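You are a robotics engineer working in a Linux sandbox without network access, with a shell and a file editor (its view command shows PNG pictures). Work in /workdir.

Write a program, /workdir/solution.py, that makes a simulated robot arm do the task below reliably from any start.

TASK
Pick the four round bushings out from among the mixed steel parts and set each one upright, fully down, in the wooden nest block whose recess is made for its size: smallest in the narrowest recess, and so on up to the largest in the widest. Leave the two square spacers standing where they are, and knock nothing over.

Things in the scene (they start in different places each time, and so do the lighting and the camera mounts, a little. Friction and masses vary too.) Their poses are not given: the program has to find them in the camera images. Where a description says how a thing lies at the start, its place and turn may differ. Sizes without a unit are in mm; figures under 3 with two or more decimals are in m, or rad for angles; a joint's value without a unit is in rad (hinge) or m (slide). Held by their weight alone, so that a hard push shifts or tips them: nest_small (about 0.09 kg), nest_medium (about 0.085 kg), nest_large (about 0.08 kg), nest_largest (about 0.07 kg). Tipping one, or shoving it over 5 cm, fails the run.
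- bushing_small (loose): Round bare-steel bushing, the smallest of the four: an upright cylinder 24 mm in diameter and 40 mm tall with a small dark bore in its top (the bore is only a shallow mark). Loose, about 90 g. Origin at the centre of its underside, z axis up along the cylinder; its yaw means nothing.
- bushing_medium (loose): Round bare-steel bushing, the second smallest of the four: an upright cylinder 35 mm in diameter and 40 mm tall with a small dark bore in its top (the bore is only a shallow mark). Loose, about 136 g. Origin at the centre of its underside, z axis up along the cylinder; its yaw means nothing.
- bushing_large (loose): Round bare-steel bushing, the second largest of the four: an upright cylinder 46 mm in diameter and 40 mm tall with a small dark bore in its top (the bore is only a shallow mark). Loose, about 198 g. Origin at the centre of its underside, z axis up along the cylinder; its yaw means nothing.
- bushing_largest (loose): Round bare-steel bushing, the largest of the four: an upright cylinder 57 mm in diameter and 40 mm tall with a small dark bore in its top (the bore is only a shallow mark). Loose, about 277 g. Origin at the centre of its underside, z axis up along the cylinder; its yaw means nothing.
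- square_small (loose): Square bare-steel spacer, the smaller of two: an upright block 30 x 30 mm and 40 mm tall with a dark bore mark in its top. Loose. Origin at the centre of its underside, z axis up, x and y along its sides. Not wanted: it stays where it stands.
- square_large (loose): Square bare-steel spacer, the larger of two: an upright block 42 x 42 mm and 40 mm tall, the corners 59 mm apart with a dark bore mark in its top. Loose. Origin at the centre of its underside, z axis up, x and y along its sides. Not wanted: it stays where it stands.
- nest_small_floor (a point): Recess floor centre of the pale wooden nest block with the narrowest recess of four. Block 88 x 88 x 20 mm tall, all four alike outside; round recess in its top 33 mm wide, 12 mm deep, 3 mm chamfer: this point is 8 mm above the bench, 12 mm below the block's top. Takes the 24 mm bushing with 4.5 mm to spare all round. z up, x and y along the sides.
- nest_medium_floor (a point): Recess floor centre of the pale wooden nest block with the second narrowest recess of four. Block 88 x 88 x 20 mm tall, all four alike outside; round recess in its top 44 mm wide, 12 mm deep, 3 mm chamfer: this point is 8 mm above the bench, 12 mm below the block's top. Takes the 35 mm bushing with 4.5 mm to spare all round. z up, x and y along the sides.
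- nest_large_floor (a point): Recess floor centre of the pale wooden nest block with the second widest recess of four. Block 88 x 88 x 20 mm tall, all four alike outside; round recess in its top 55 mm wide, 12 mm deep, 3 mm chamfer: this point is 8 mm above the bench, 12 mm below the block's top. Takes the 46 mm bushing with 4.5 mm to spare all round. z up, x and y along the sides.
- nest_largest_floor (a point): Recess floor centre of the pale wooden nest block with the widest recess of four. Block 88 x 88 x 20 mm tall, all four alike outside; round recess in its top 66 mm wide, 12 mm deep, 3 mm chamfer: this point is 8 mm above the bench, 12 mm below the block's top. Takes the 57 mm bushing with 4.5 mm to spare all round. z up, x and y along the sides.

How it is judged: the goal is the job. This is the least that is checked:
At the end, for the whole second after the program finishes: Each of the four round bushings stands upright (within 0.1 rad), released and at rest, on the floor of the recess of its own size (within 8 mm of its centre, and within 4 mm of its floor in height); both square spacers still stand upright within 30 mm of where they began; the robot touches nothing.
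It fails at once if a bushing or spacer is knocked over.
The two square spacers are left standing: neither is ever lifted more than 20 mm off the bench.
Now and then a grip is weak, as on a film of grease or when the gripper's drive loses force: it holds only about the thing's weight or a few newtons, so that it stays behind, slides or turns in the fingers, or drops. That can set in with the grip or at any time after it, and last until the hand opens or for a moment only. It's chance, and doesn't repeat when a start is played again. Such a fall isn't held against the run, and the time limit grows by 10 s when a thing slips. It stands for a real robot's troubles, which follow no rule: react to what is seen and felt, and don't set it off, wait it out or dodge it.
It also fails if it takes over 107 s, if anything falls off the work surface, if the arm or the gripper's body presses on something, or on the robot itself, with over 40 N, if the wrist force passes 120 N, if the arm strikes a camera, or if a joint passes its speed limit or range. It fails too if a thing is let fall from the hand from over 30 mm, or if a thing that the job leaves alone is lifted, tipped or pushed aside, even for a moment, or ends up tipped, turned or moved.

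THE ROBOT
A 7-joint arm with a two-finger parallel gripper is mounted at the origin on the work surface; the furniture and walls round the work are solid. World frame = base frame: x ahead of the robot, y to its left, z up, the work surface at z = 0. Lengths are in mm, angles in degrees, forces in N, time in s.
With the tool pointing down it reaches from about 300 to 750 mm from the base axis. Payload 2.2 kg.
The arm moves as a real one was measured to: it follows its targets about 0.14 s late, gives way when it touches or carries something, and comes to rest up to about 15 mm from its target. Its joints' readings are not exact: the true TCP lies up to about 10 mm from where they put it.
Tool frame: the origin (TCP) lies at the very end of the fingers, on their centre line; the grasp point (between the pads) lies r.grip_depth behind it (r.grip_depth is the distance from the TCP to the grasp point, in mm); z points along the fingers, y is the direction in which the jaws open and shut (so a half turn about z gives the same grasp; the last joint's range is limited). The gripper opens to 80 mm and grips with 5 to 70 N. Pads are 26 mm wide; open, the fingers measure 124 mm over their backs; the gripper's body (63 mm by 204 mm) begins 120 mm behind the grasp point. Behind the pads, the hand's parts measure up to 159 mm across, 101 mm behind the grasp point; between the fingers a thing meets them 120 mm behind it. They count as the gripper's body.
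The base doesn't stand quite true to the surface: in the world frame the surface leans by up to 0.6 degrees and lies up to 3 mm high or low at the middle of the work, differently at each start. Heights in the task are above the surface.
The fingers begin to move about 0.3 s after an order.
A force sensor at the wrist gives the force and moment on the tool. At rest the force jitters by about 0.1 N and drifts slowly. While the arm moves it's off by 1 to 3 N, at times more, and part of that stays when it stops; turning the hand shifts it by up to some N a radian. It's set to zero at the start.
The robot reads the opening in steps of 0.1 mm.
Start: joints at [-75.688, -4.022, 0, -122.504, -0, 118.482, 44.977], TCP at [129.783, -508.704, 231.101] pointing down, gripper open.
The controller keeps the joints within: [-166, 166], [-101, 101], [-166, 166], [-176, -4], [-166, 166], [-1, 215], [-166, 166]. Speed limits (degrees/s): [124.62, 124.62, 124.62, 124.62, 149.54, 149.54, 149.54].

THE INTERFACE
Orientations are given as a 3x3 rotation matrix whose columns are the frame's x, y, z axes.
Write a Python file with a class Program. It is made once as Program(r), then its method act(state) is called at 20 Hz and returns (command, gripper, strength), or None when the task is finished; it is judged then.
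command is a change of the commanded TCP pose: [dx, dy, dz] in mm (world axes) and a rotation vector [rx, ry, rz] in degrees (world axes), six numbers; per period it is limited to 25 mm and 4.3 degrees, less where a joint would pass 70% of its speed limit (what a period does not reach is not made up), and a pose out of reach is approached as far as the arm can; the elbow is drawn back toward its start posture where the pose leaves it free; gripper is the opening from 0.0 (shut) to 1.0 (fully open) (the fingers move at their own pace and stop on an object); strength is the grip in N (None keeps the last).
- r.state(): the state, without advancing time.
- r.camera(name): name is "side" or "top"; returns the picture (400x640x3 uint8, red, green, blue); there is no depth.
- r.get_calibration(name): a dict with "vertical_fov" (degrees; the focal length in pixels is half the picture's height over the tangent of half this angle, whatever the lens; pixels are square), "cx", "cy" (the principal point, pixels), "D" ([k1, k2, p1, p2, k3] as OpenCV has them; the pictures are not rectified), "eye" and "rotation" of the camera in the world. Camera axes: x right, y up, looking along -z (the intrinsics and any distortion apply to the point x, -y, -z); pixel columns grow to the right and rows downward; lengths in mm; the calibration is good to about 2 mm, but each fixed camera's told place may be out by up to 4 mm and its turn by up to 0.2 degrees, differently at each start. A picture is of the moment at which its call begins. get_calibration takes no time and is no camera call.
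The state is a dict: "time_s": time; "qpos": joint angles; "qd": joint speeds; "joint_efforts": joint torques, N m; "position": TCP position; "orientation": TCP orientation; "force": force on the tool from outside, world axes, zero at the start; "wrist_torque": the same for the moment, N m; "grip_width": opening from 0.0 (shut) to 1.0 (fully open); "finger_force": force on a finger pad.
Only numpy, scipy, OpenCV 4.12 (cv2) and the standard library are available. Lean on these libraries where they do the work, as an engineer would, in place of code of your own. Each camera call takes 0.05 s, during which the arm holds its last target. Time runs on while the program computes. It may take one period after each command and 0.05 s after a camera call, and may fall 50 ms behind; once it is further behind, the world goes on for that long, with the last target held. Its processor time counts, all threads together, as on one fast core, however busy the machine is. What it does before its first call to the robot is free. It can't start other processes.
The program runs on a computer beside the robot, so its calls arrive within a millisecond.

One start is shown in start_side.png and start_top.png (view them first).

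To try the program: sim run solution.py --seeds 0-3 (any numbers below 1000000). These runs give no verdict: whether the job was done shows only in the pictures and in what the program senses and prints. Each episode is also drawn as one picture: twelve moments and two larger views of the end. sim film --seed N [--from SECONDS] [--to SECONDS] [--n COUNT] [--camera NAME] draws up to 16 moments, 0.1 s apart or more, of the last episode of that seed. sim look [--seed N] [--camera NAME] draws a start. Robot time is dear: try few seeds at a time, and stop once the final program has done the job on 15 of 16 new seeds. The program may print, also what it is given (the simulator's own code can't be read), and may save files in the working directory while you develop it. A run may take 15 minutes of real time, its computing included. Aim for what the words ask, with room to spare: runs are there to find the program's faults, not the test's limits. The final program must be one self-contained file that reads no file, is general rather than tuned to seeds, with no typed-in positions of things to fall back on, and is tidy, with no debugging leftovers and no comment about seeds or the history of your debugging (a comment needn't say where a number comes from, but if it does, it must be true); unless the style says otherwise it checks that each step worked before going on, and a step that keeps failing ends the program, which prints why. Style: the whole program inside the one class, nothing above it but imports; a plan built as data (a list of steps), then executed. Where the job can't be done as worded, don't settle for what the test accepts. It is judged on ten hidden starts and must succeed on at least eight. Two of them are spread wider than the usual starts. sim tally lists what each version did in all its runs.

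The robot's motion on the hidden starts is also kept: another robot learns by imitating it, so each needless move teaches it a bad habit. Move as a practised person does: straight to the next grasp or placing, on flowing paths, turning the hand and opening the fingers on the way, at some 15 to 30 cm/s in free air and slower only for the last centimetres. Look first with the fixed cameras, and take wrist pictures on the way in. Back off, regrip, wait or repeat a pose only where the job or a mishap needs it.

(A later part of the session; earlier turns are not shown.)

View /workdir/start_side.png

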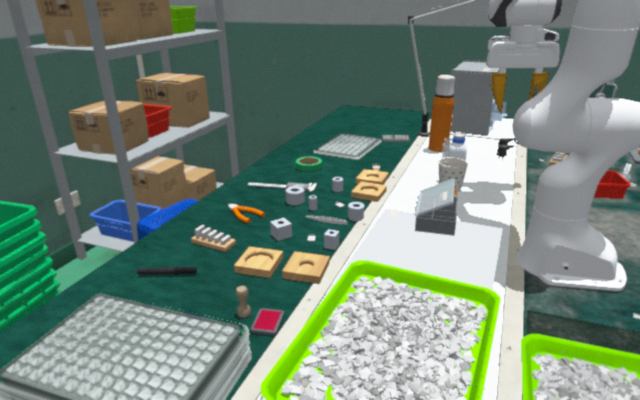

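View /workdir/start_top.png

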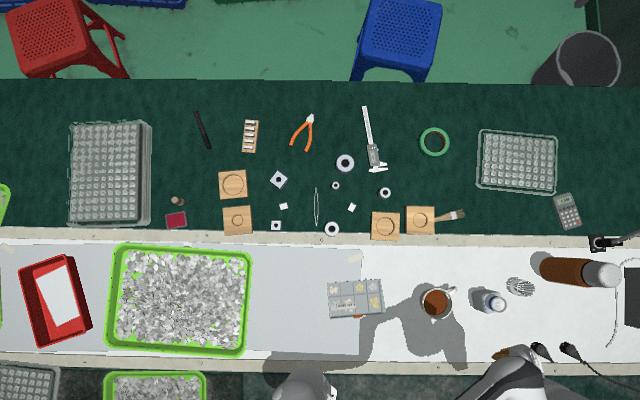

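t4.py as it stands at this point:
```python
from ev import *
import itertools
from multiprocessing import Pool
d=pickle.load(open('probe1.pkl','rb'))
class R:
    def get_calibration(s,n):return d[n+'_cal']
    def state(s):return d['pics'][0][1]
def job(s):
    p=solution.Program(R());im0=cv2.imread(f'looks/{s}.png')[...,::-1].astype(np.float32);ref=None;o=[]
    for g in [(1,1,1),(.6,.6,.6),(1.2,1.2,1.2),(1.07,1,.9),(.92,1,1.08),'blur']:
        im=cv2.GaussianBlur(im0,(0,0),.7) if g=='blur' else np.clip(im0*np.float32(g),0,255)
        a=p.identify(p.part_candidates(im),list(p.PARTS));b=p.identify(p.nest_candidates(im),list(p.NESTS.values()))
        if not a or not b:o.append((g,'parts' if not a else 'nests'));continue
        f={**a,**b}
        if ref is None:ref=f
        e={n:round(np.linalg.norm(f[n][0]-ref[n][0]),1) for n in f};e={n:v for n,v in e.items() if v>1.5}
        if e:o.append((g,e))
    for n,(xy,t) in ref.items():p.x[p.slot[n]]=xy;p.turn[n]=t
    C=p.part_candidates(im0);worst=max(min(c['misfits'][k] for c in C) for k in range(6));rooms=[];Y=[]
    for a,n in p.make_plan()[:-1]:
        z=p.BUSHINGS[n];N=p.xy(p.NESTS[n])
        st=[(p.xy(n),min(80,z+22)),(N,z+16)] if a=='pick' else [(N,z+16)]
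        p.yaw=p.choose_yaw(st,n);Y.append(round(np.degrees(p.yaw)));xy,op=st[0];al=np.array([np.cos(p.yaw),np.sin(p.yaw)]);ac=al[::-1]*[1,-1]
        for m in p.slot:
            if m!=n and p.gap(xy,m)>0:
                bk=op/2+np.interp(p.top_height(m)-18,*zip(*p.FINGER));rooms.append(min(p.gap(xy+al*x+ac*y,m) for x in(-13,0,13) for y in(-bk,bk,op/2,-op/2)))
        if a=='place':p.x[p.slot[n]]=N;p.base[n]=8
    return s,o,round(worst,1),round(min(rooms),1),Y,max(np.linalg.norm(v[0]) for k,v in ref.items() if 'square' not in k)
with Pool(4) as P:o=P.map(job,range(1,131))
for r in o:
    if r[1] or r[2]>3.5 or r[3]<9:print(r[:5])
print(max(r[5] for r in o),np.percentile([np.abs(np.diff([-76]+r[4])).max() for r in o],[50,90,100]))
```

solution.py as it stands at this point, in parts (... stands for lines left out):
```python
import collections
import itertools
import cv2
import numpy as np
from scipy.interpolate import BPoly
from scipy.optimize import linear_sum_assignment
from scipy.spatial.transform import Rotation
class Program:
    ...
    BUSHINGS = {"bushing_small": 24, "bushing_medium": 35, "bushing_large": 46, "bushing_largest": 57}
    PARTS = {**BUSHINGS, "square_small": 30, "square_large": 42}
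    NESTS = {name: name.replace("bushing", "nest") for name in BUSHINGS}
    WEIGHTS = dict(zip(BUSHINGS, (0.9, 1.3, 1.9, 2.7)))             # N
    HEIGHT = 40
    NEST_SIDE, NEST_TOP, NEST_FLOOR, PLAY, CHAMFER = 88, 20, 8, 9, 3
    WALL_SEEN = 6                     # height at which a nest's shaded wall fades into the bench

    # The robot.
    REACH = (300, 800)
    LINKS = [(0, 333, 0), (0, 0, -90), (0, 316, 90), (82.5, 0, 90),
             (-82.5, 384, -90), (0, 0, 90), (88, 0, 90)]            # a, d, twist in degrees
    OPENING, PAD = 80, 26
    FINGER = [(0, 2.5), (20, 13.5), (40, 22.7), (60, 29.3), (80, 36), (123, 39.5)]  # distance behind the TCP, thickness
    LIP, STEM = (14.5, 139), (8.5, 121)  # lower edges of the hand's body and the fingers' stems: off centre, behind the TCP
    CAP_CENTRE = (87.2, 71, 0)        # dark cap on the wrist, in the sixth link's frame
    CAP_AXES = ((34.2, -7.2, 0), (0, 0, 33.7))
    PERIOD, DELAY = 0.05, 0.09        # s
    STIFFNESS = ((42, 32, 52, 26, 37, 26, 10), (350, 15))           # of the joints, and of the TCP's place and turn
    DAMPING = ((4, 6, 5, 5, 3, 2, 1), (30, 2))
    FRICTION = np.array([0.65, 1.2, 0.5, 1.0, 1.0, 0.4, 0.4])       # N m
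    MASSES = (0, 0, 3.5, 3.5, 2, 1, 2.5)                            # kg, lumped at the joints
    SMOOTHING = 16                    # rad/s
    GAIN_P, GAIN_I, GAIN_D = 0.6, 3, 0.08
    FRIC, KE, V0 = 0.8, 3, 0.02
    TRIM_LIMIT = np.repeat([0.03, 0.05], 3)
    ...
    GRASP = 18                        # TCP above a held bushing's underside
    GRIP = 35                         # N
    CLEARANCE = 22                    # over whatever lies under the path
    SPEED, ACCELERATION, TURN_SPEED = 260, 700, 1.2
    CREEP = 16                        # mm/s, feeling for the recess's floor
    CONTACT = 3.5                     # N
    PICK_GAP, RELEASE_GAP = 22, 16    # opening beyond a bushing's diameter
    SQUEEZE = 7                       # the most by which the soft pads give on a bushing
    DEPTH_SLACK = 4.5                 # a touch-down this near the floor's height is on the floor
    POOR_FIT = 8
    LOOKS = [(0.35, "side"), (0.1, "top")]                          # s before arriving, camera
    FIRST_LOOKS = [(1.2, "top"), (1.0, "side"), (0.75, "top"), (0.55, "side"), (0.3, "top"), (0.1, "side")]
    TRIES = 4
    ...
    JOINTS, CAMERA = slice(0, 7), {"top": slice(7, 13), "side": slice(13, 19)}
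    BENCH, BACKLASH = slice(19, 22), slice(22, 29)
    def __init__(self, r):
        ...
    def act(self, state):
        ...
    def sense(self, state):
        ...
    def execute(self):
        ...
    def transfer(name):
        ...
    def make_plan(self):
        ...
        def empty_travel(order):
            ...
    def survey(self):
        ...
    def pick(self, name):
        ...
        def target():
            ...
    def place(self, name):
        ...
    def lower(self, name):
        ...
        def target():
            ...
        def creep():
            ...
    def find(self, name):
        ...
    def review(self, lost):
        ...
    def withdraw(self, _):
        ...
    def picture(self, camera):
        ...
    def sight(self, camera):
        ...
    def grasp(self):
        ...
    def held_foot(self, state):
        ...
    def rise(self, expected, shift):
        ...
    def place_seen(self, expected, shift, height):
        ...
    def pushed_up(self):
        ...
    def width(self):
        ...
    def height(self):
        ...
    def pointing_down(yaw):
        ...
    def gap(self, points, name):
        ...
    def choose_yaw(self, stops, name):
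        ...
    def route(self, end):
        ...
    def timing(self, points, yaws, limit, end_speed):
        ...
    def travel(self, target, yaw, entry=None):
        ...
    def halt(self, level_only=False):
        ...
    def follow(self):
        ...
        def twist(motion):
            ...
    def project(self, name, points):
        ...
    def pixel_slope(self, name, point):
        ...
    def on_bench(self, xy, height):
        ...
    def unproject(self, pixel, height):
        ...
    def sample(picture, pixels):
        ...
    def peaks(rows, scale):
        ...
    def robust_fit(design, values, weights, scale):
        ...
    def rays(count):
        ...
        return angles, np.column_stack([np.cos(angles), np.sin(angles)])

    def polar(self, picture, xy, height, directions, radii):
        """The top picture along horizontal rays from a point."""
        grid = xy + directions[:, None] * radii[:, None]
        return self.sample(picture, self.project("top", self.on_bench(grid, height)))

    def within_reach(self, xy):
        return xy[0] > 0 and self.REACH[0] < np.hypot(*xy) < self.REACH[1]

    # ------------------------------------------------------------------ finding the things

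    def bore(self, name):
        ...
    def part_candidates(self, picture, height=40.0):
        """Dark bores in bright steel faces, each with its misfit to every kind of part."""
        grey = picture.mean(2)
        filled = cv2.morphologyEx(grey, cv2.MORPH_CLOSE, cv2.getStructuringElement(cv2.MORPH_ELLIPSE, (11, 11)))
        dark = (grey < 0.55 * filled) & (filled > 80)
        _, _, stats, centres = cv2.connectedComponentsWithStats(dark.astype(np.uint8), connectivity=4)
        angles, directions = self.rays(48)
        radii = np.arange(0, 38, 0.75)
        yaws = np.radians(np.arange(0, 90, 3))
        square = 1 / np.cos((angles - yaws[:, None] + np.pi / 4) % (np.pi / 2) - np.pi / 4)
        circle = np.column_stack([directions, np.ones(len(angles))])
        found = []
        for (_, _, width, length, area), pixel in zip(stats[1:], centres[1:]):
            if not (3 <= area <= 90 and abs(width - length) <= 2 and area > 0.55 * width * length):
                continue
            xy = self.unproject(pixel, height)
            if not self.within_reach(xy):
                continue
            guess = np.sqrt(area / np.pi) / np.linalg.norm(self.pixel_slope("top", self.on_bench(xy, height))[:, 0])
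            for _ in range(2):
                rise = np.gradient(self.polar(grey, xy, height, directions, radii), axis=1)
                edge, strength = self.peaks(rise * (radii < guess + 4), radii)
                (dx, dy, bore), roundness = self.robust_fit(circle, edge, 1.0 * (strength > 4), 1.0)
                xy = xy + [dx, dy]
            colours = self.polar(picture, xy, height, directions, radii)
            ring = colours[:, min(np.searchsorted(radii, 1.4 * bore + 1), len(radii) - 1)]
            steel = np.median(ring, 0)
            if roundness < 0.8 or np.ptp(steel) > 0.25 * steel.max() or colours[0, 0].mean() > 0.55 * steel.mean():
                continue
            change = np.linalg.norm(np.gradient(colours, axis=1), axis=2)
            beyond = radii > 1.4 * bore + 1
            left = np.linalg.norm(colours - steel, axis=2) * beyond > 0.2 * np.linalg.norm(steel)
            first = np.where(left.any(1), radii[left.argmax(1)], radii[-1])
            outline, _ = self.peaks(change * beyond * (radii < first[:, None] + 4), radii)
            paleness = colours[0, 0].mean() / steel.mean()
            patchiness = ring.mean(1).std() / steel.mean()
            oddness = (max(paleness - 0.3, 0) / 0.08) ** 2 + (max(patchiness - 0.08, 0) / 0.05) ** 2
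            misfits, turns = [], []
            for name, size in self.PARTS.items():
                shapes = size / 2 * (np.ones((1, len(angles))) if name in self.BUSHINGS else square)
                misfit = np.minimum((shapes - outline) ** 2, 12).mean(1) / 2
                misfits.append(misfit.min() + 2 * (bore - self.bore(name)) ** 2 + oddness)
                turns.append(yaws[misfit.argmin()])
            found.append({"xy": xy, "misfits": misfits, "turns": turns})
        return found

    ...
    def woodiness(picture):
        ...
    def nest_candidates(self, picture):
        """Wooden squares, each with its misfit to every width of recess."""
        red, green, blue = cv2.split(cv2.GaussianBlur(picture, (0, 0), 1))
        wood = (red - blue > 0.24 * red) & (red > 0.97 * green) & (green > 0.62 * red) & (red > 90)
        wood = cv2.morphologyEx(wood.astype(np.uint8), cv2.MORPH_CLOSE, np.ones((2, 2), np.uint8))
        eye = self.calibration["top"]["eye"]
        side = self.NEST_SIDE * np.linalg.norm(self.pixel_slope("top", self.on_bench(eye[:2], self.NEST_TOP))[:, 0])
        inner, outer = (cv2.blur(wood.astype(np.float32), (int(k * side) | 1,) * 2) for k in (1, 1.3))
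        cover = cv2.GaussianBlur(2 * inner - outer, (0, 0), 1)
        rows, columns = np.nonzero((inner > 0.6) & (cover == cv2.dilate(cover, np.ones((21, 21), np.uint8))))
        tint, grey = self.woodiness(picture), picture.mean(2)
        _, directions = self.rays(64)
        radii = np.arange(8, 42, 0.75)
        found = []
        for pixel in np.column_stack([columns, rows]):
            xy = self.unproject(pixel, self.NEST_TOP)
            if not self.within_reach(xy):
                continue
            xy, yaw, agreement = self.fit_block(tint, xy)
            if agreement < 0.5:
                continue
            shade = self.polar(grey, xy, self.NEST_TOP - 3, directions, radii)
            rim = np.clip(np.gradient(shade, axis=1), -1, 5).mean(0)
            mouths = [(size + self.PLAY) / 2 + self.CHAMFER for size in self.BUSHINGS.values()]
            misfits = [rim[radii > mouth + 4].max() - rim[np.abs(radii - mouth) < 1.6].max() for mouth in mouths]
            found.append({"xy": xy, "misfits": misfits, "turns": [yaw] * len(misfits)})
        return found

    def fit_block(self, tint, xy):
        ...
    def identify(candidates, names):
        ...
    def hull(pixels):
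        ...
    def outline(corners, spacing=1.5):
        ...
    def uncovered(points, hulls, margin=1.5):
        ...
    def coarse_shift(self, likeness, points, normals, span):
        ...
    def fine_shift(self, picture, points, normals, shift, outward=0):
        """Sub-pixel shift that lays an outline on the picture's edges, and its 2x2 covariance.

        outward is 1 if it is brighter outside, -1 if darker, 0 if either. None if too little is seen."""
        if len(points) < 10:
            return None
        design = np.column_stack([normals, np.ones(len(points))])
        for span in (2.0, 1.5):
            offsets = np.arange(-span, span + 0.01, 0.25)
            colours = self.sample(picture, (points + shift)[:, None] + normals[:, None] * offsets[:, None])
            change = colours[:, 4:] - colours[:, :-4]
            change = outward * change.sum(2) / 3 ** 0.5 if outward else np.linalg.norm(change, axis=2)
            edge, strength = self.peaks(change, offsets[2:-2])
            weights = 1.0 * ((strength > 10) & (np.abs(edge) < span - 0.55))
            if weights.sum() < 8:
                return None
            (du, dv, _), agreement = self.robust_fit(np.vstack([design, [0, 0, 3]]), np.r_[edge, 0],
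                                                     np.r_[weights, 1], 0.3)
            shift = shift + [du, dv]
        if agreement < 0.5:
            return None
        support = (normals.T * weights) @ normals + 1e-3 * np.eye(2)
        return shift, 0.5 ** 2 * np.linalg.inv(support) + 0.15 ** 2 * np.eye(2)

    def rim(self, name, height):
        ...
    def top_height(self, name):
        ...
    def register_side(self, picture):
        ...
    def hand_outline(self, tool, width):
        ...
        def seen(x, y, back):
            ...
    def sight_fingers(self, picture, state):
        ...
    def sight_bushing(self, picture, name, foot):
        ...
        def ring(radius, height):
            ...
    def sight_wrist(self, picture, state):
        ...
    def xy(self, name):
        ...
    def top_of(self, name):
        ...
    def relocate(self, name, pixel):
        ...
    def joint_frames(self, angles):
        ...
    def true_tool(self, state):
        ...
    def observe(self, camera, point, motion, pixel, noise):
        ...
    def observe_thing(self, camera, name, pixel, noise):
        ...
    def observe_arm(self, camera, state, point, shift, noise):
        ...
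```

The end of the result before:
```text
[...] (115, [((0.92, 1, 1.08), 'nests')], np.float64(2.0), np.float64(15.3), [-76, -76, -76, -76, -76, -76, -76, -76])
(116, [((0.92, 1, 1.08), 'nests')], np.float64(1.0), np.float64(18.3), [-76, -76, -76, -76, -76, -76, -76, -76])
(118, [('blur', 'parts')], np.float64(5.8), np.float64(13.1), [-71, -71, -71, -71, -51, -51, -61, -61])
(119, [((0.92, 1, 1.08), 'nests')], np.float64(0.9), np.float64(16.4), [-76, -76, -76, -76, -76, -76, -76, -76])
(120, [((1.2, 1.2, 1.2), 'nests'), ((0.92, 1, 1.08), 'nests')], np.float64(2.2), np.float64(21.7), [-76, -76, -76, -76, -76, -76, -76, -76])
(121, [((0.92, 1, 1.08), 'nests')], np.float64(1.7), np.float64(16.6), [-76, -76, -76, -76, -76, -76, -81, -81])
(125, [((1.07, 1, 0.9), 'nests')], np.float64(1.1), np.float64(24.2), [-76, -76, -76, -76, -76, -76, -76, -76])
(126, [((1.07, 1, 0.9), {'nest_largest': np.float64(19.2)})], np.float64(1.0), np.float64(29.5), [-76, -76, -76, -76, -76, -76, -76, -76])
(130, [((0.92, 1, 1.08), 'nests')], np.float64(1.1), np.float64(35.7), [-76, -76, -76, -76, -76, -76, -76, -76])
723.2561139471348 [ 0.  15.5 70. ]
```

```bash
cd /workdir; cat > t5.py <<'E'
exec(open('t4.py').read().split('def job')[0])
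V=[]
for s in map(int,sys.argv[1:]):
    p=solution.Program(R());im=cv2.imread(f'looks/{s}.png');C=p.part_candidates(im[...,::-1].astype(np.float32));a=p.identify(C,list(p.PARTS))
    v=cv2.resize(im,None,fx=4,fy=4,interpolation=cv2.INTER_CUBIC)
    for j,n in enumerate(p.PARTS):
        u=p.project('top',p.on_bench(a[n][0],40))*4; cv2.putText(v,'1234sS'[j],(int(u[0])+16,int(u[1])-16),0,.8,(0,0,255),2)
        c=[c for c in C if c['xy'] is a[n][0]][0]
        if c['misfits'][j]>3:print(s,n,np.array(c['misfits']),c['xy'])
    V.append(v[520:1040,880:1760])
cv2.imwrite('z1.png',np.vstack([np.hstack(V[i:i+2]) for i in(0,2,4)]))
E
python3 t5.py 79 94 111 118 71 81
```

View /workdir/z1.png

```text
79 bushing_medium [30.   8.8 19.8 51.4 23.1 12.2] [446.6 -69.7]
94 bushing_large [52.1 16.8 10.  28.8 44.2 16.8] [484.4  30.3]
111 bushing_small [  9.8  27.6  68.  132.8  12.   29.1] [442.2  29. ]
111 bushing_large [62.7 24.4 12.1 27.8 55.  23. ] [ 610.5 -137.8]
111 square_small [  8.1  18.2  54.7 113.7   7.2  20.9] [637.9  23.9]
118 square_small [ 15.   41.3  90.8 164.7  17.8  42.9] [ 269.9 -630.4]
71 bushing_largest [127.7  63.4  23.3   3.6 118.6  59.4] [ 491.1 -116.4]
```

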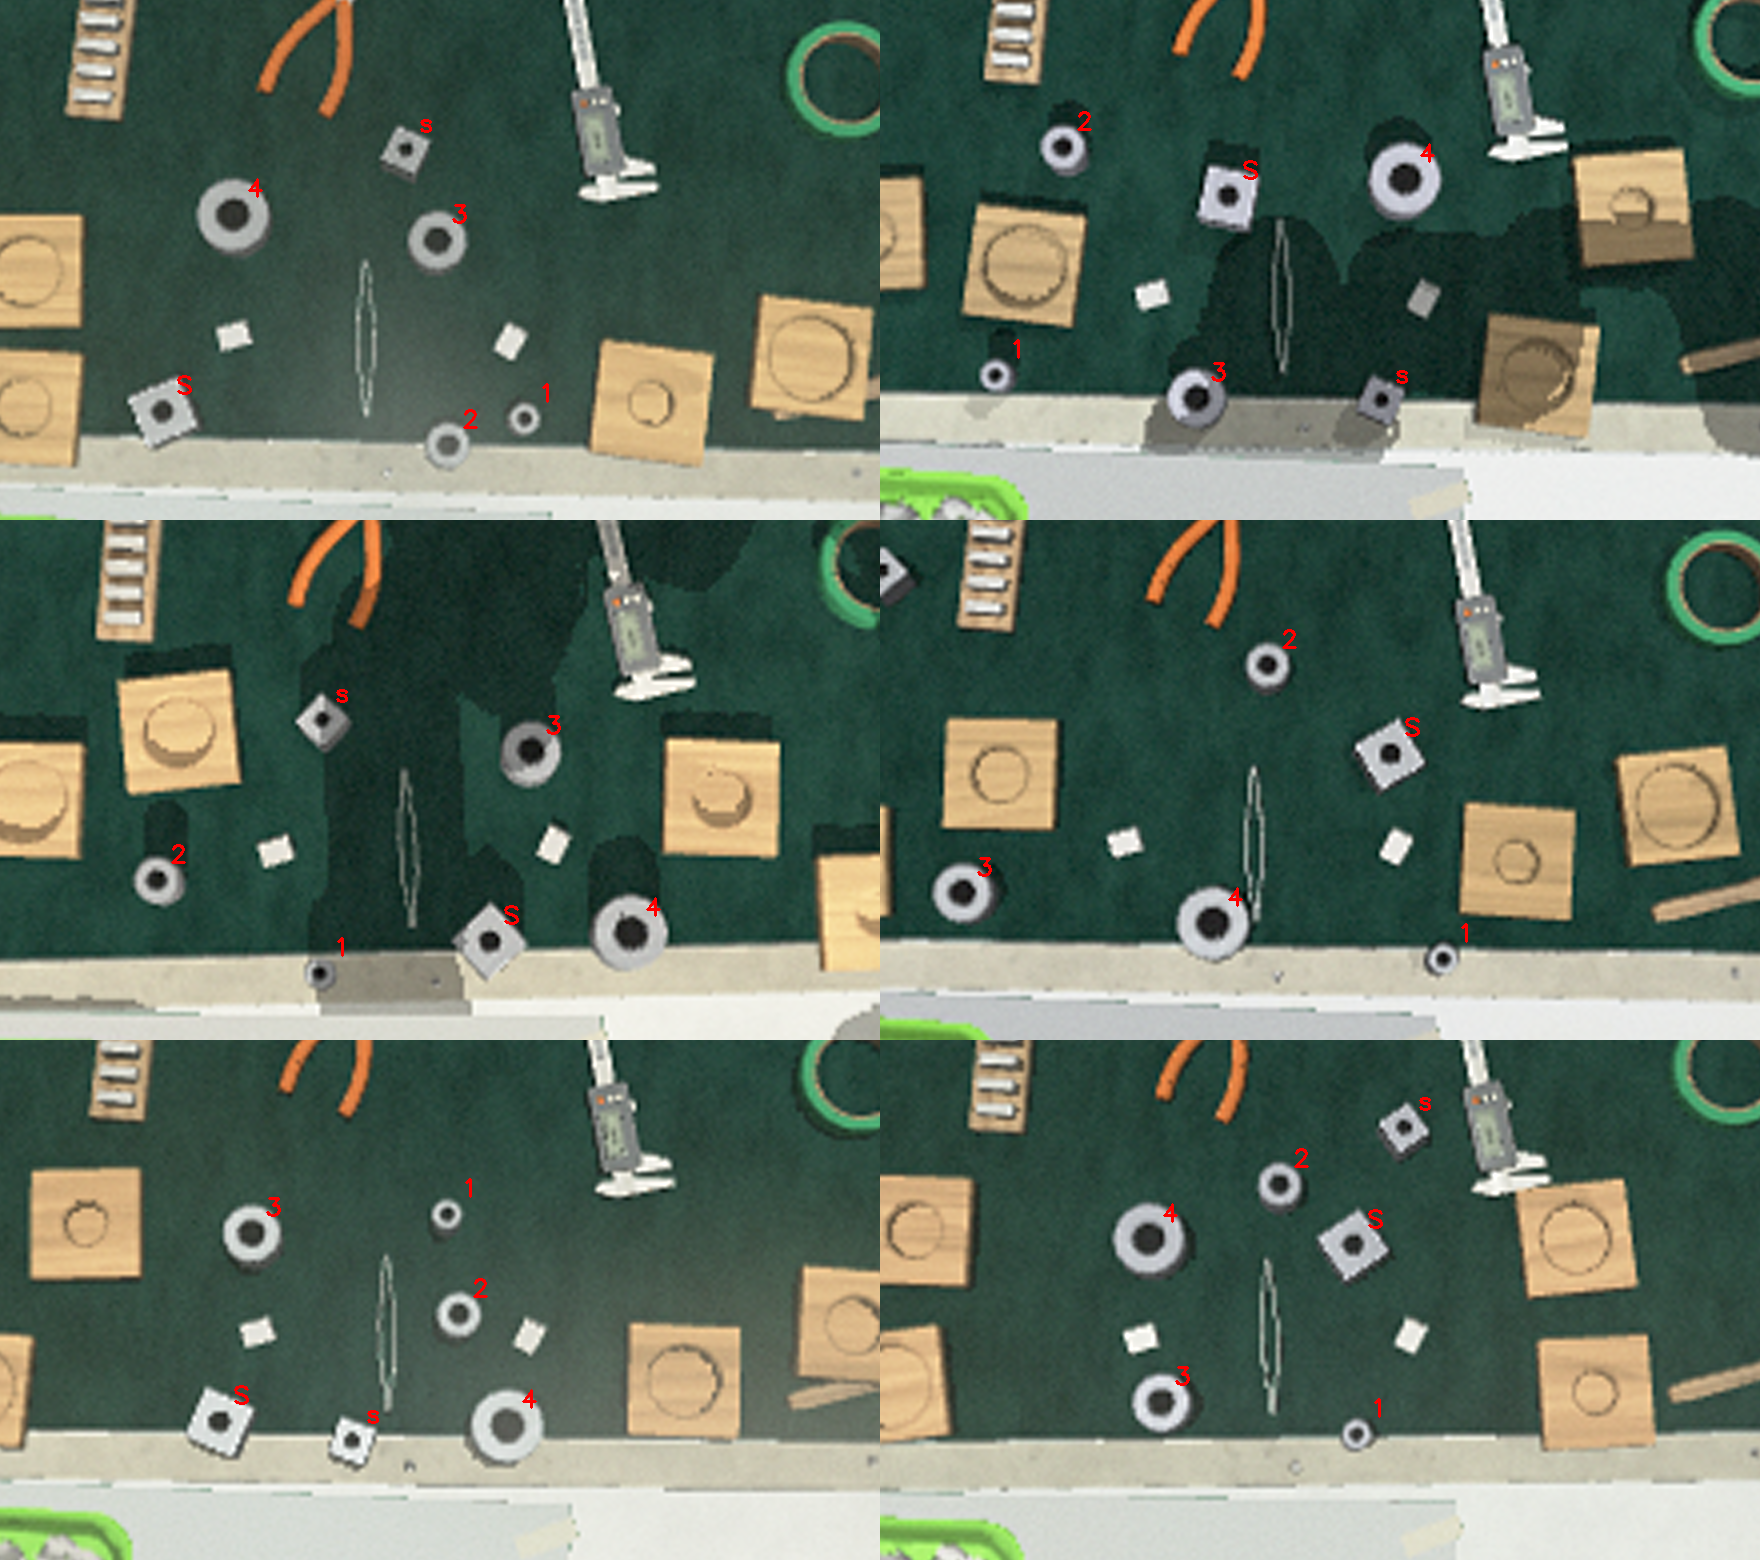

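```bash
cd /workdir; python3 - <<'E'
s=open('solution.py').read()
def rep(a,b):
    global s
    assert a in s,a
    s=s.replace(a,b)
rep("(grey < 0.55 * filled) & (filled > 80)","(grey < 0.62 * filled) & (filled > 55)")
rep("1.0 * (strength > 4)","1.0 * (strength > 2)")
rep("> 0.55 * steel.mean()","> 0.65 * steel.mean()")
rep('''np.linalg.norm(colours - steel, axis=2) * beyond > 0.2 * np.linalg.norm(steel)''','''np.linalg.norm(colours - ring[:, None], axis=2) * beyond > 0.2 * np.linalg.norm(ring, axis=1)[:, None]''')
rep('''            patchiness = ring.mean(1).std() / steel.mean()
            oddness = (max(paleness - 0.3, 0) / 0.08) ** 2 + (max(patchiness - 0.08, 0) / 0.05) ** 2
''','''            shades = ring.mean(1)
            ripple = np.median(np.abs(shades - np.roll(shades, 4)) / shades.clip(1))
            gaps = 1 - shades.min() / shades.max()
            oddness = ((np.maximum([paleness - 0.35, ripple - 0.05, gaps - 0.55], 0) / [0.1, 0.03, 0.08]) ** 2).sum()
''')
rep('''        wood = (red - blue > 0.24 * red) & (red > 0.97 * green) & (green > 0.62 * red) & (red > 90)
''','''        warmth = (red - blue) / red.clip(1) * ((1.15 * red > green) & (green > 0.6 * red) & (green > blue) & (red > 50))
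        wood = warmth > 0.62 * cv2.blur(warmth, (19, 19)).max()
''')
rep("np.clip(np.gradient(shade, axis=1), -1, 5)","np.clip(170 * np.gradient(np.log(shade.clip(1)), axis=1), -1, 5)")
rep("self.REACH[0] < np.hypot(*xy) < self.REACH[1]","self.REACH[0] < np.hypot(*xy) < self.REACH[1] + 170")
rep("REACH = (300, 800)","REACH = (300, 750)")
rep("def within_reach(self, xy):","def in_work_area(self, xy):");rep("within_reach","in_work_area")
open('solution.py','w').write(s)
s=open('t4.py').read()
s=s.replace("rooms=[];Y=[]","""rooms=[];Y=[]
    T=[min(C,key=lambda c:np.linalg.norm(c['xy']-ref[n][0])) for n in p.PARTS];Fs=[c for c in C if not any(c is t for t in T)]
    mg=min(min([c['misfits'][k] for c in Fs]+[99])-T[k]['misfits'][k] for k in range(6))
    M=np.array([t['misfits'] for t in T]);sw=min(M[i,j]+M[j,i]-M[i,i]-M[j,j] for i in range(6) for j in range(i))
    K=np.array([min(p.nest_candidates(im0),key=lambda c:np.linalg.norm(c['xy']-ref[n][0]))['misfits'] for n in p.NESTS.values()]);nw=min(K[i,j]+K[j,i]-K[i,i]-K[j,j] for i in range(4) for j in range(i))""").replace("round(min(rooms),1),Y,","round(min(rooms),1),Y,0,round(mg,1),round(sw,1),round(nw,1),")
s=s[:s.index("for r in o:")]+"""for r in o:
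    if r[1] or r[2]>4 or r[6]<4 or r[7]<4 or r[8]<3:print(r[0],r[1],*r[2:4],*r[6:9])
"""
open('t4.py','w').write(s)
E
OMP_NUM_THREADS=1 python3 t4.py
```

```text
multiprocessing.pool.RemoteTraceback: 
"""
Traceback (most recent call last):
  File "/workdir/t4.py", line 23, in job
    K=np.array([min(p.nest_candidates(im0),key=lambda c:np.linalg.norm(c['xy']-ref[n][0]))['misfits'] for n in p.NESTS.values()]);nw=min(K[i,j]+K[j,i]-K[i,i]-K[j,j] for i in range(4) for j in range(i))
                ~~~^^^^^^^^^^^^^^^^^^^^^^^^^^^^^^^^^^^^^^^^^^^^^^^^^^^^^^^^^^^^^^^^^^^^^^^
ValueError: min() iterable argument is empty
"""

The above exception was the direct cause of the following exception:

Traceback (most recent call last):
  File "/workdir/t4.py", line 33, in <module>
    with Pool(4) as P:o=P.map(job,range(1,131))
                        ~~~~~^^^^^^^^^^^^^^^^^^
ValueError: min() iterable argument is empty
```

```bash
cd /workdir; sed -i 's/((1.15 \* red > green) \& (green > 0.6 \* red) \& (green > blue) \& (red > 50))/((1.15 * red > green) \& (green > 0.65 * red) \& (blue > 0.3 * red))/; s/wood = warmth > 0.62 \* cv2.blur(warmth, (19, 19)).max()/wood = (warmth > 0.62 * cv2.blur(warmth, (21, 21)).max()) \& (red > 50)/' solution.py; grep -n "warmth" solution.py; OMP_NUM_THREADS=1 python3 t4.py 2>&1 | tail -50
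```

```text
670:        warmth = (red - blue) / red.clip(1) * ((1.15 * red > green) & (green > 0.65 * red) & (blue > 0.3 * red))
671:        wood = (warmth > 0.62 * cv2.blur(warmth, (21, 21)).max()) & (red > 50)
3 [((0.92, 1, 1.08), 'nests')] 1.1 14.5 10.8 9.8 12.2
6 [((0.92, 1, 1.08), {'nest_largest': np.float64(573.4)})] 1.2 34.7 13.5 8.9 11.9
10 [((0.92, 1, 1.08), 'nests')] 2.2 14.3 17.1 9.2 11.8
15 [((0.92, 1, 1.08), 'nests')] 0.6 22.6 18.0 10.9 12.7
18 [((1.07, 1, 0.9), {'nest_medium': np.float64(1.7)}), ((0.92, 1, 1.08), 'nests')] 1.4 48.4 7.8 9.6 11.6
22 [((0.92, 1, 1.08), 'nests')] 1.9 29.8 12.2 9.9 13.0
24 [((0.92, 1, 1.08), 'nests')] 1.1 26.0 14.5 8.8 12.2
25 [((0.92, 1, 1.08), {'nest_largest': np.float64(474.1)})] 1.1 15.0 10.4 9.8 8.2
35 [((0.92, 1, 1.08), 'nests')] 1.3 34.8 15.5 9.6 11.3
36 [((0.92, 1, 1.08), {'nest_large': np.float64(597.2)})] 1.0 39.5 14.1 10.5 12.5
38 [((0.92, 1, 1.08), 'nests')] 0.7 36.3 10.7 10.5 12.6
40 [((1.2, 1.2, 1.2), 'nests'), ((0.92, 1, 1.08), 'nests')] 1.0 25.4 14.9 10.3 13.0
46 [((0.92, 1, 1.08), 'nests')] 1.8 14.2 8.2 9.6 11.6
56 [((0.92, 1, 1.08), 'nests')] 1.5 34.6 18.1 10.0 11.3
64 [((0.92, 1, 1.08), 'nests')] 1.6 28.3 13.9 8.5 12.1
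65 [((0.92, 1, 1.08), 'nests')] 1.1 43.9 11.9 10.0 8.8
68 [((0.92, 1, 1.08), 'nests')] 1.8 13.3 10.2 9.6 10.1
70 [((0.92, 1, 1.08), 'nests')] 1.1 31.9 10.1 9.3 10.3
72 [((0.92, 1, 1.08), 'nests')] 1.3 34.2 15.6 10.1 11.9
76 [((0.92, 1, 1.08), 'nests')] 0.8 37.1 10.8 9.5 7.6
78 [((0.92, 1, 1.08), 'nests')] 0.9 34.8 12.1 10.1 12.8
79 [] 4.9 14.4 21.5 8.6 11.5
81 [((1.2, 1.2, 1.2), 'nests'), ((0.92, 1, 1.08), 'nests')] 1.9 11.2 11.1 9.1 11.8
83 [((1.2, 1.2, 1.2), 'nests'), ((0.92, 1, 1.08), 'nests')] 1.0 32.7 11.4 9.4 12.2
85 [((0.92, 1, 1.08), 'nests')] 1.6 34.5 11.9 8.8 11.8
89 [((0.92, 1, 1.08), 'nests')] 1.1 36.2 9.8 9.9 12.4
90 [((0.92, 1, 1.08), 'nests')] 1.2 37.1 12.2 10.7 9.6
92 [((0.92, 1, 1.08), 'nests')] 1.3 14.5 15.5 9.8 10.6
95 [((0.92, 1, 1.08), 'nests')] 1.0 37.6 13.6 9.5 12.1
96 [((0.92, 1, 1.08), 'nests')] 1.8 32.1 8.1 9.4 11.0
97 [((0.92, 1, 1.08), 'nests')] 2.9 14.2 7.9 7.0 10.2
98 [((1.2, 1.2, 1.2), 'nests'), ((0.92, 1, 1.08), 'nests')] 1.5 30.5 18.1 9.0 12.5
102 [((1.2, 1.2, 1.2), 'nests'), ((0.92, 1, 1.08), 'nests')] 1.4 13.5 15.6 10.2 10.8
104 [((0.92, 1, 1.08), 'nests')] 0.7 16.4 15.1 11.0 11.5
108 [((0.92, 1, 1.08), 'nests')] 0.7 19.2 10.2 10.2 12.0
113 [((1.2, 1.2, 1.2), {'nest_medium': np.float64(1038.2)}), ((0.92, 1, 1.08), 'nests')] 2.2 16.1 15.4 9.2 12.5
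114 [((0.92, 1, 1.08), 'nests')] 1.2 31.9 12.5 9.0 11.1
115 [((0.92, 1, 1.08), 'nests')] 1.6 15.4 13.7 10.3 11.9
116 [((0.92, 1, 1.08), 'nests')] 1.0 18.2 9.9 10.1 12.8
117 [((0.92, 1, 1.08), 'nests')] 1.6 29.1 14.2 9.8 8.6
119 [((0.92, 1, 1.08), 'nests')] 0.8 16.4 14.1 10.4 11.9
121 [((1.2, 1.2, 1.2), 'nests'), ((0.92, 1, 1.08), 'nests')] 1.7 16.6 9.7 7.3 9.8
128 [((0.92, 1, 1.08), 'nests')] 0.8 26.1 13.6 10.1 10.0
```

```bash
cd /workdir; python3 - <<'E'
s=open('solution.py').read()
def rep(a,b):
    global s
    assert a in s,a
    s=s.replace(a,b)
a=s.index("        warmth = (red");b=s.index('        eye = self.calibration["top"]["eye"]\n        side')
s=s[:a]+'''        wood = (red - blue).clip(0) / red.clip(40) * ((1.2 * red > green) & (green > 0.6 * red))
'''+s[b:]
rep("cv2.blur(wood.astype(np.float32), ","cv2.blur(wood, ")
rep("(inner > 0.6) & (cover ==","(inner > 0.15) & (inner > 1.2 * outer) & (cover ==")
rep("if agreement < 0.5:\n                continue","if agreement < 0.6:\n                continue")
open('solution.py','w').write(s)
s=open('t4.py').read()
s=s.replace("round(nw,1),","round(nw,1),len(p.nest_candidates(im0)),").replace("r[8]<3:","r[8]<3 or r[9]!=4:").replace("r[6:9]","r[6:10]")
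open('t4.py','w').write(s)
E
OMP_NUM_THREADS=1 python3 t4.py 2>&1 | tail -50; wc -l solution.py
```

```text
64 [((0.92, 1, 1.08), 'nests')] 1.6 28.4 13.9 8.5 12.4 4
78 [((0.92, 1, 1.08), 'nests')] 0.9 34.6 12.1 10.1 12.8 4
79 [] 4.9 14.4 21.5 8.6 11.5 4
95 [((0.92, 1, 1.08), 'nests')] 1.0 37.6 13.6 9.5 12.1 4
98 [((0.92, 1, 1.08), 'nests')] 1.5 30.7 18.1 9.0 12.4 4
115 [((0.92, 1, 1.08), {'nest_largest': np.float64(2.8)})] 1.6 15.5 13.7 10.3 11.9 4
119 [] 0.8 16.4 14.1 10.4 12.0 5
130 [] 1.1 35.5 13.7 9.8 12.1 5
945 solution.py
```

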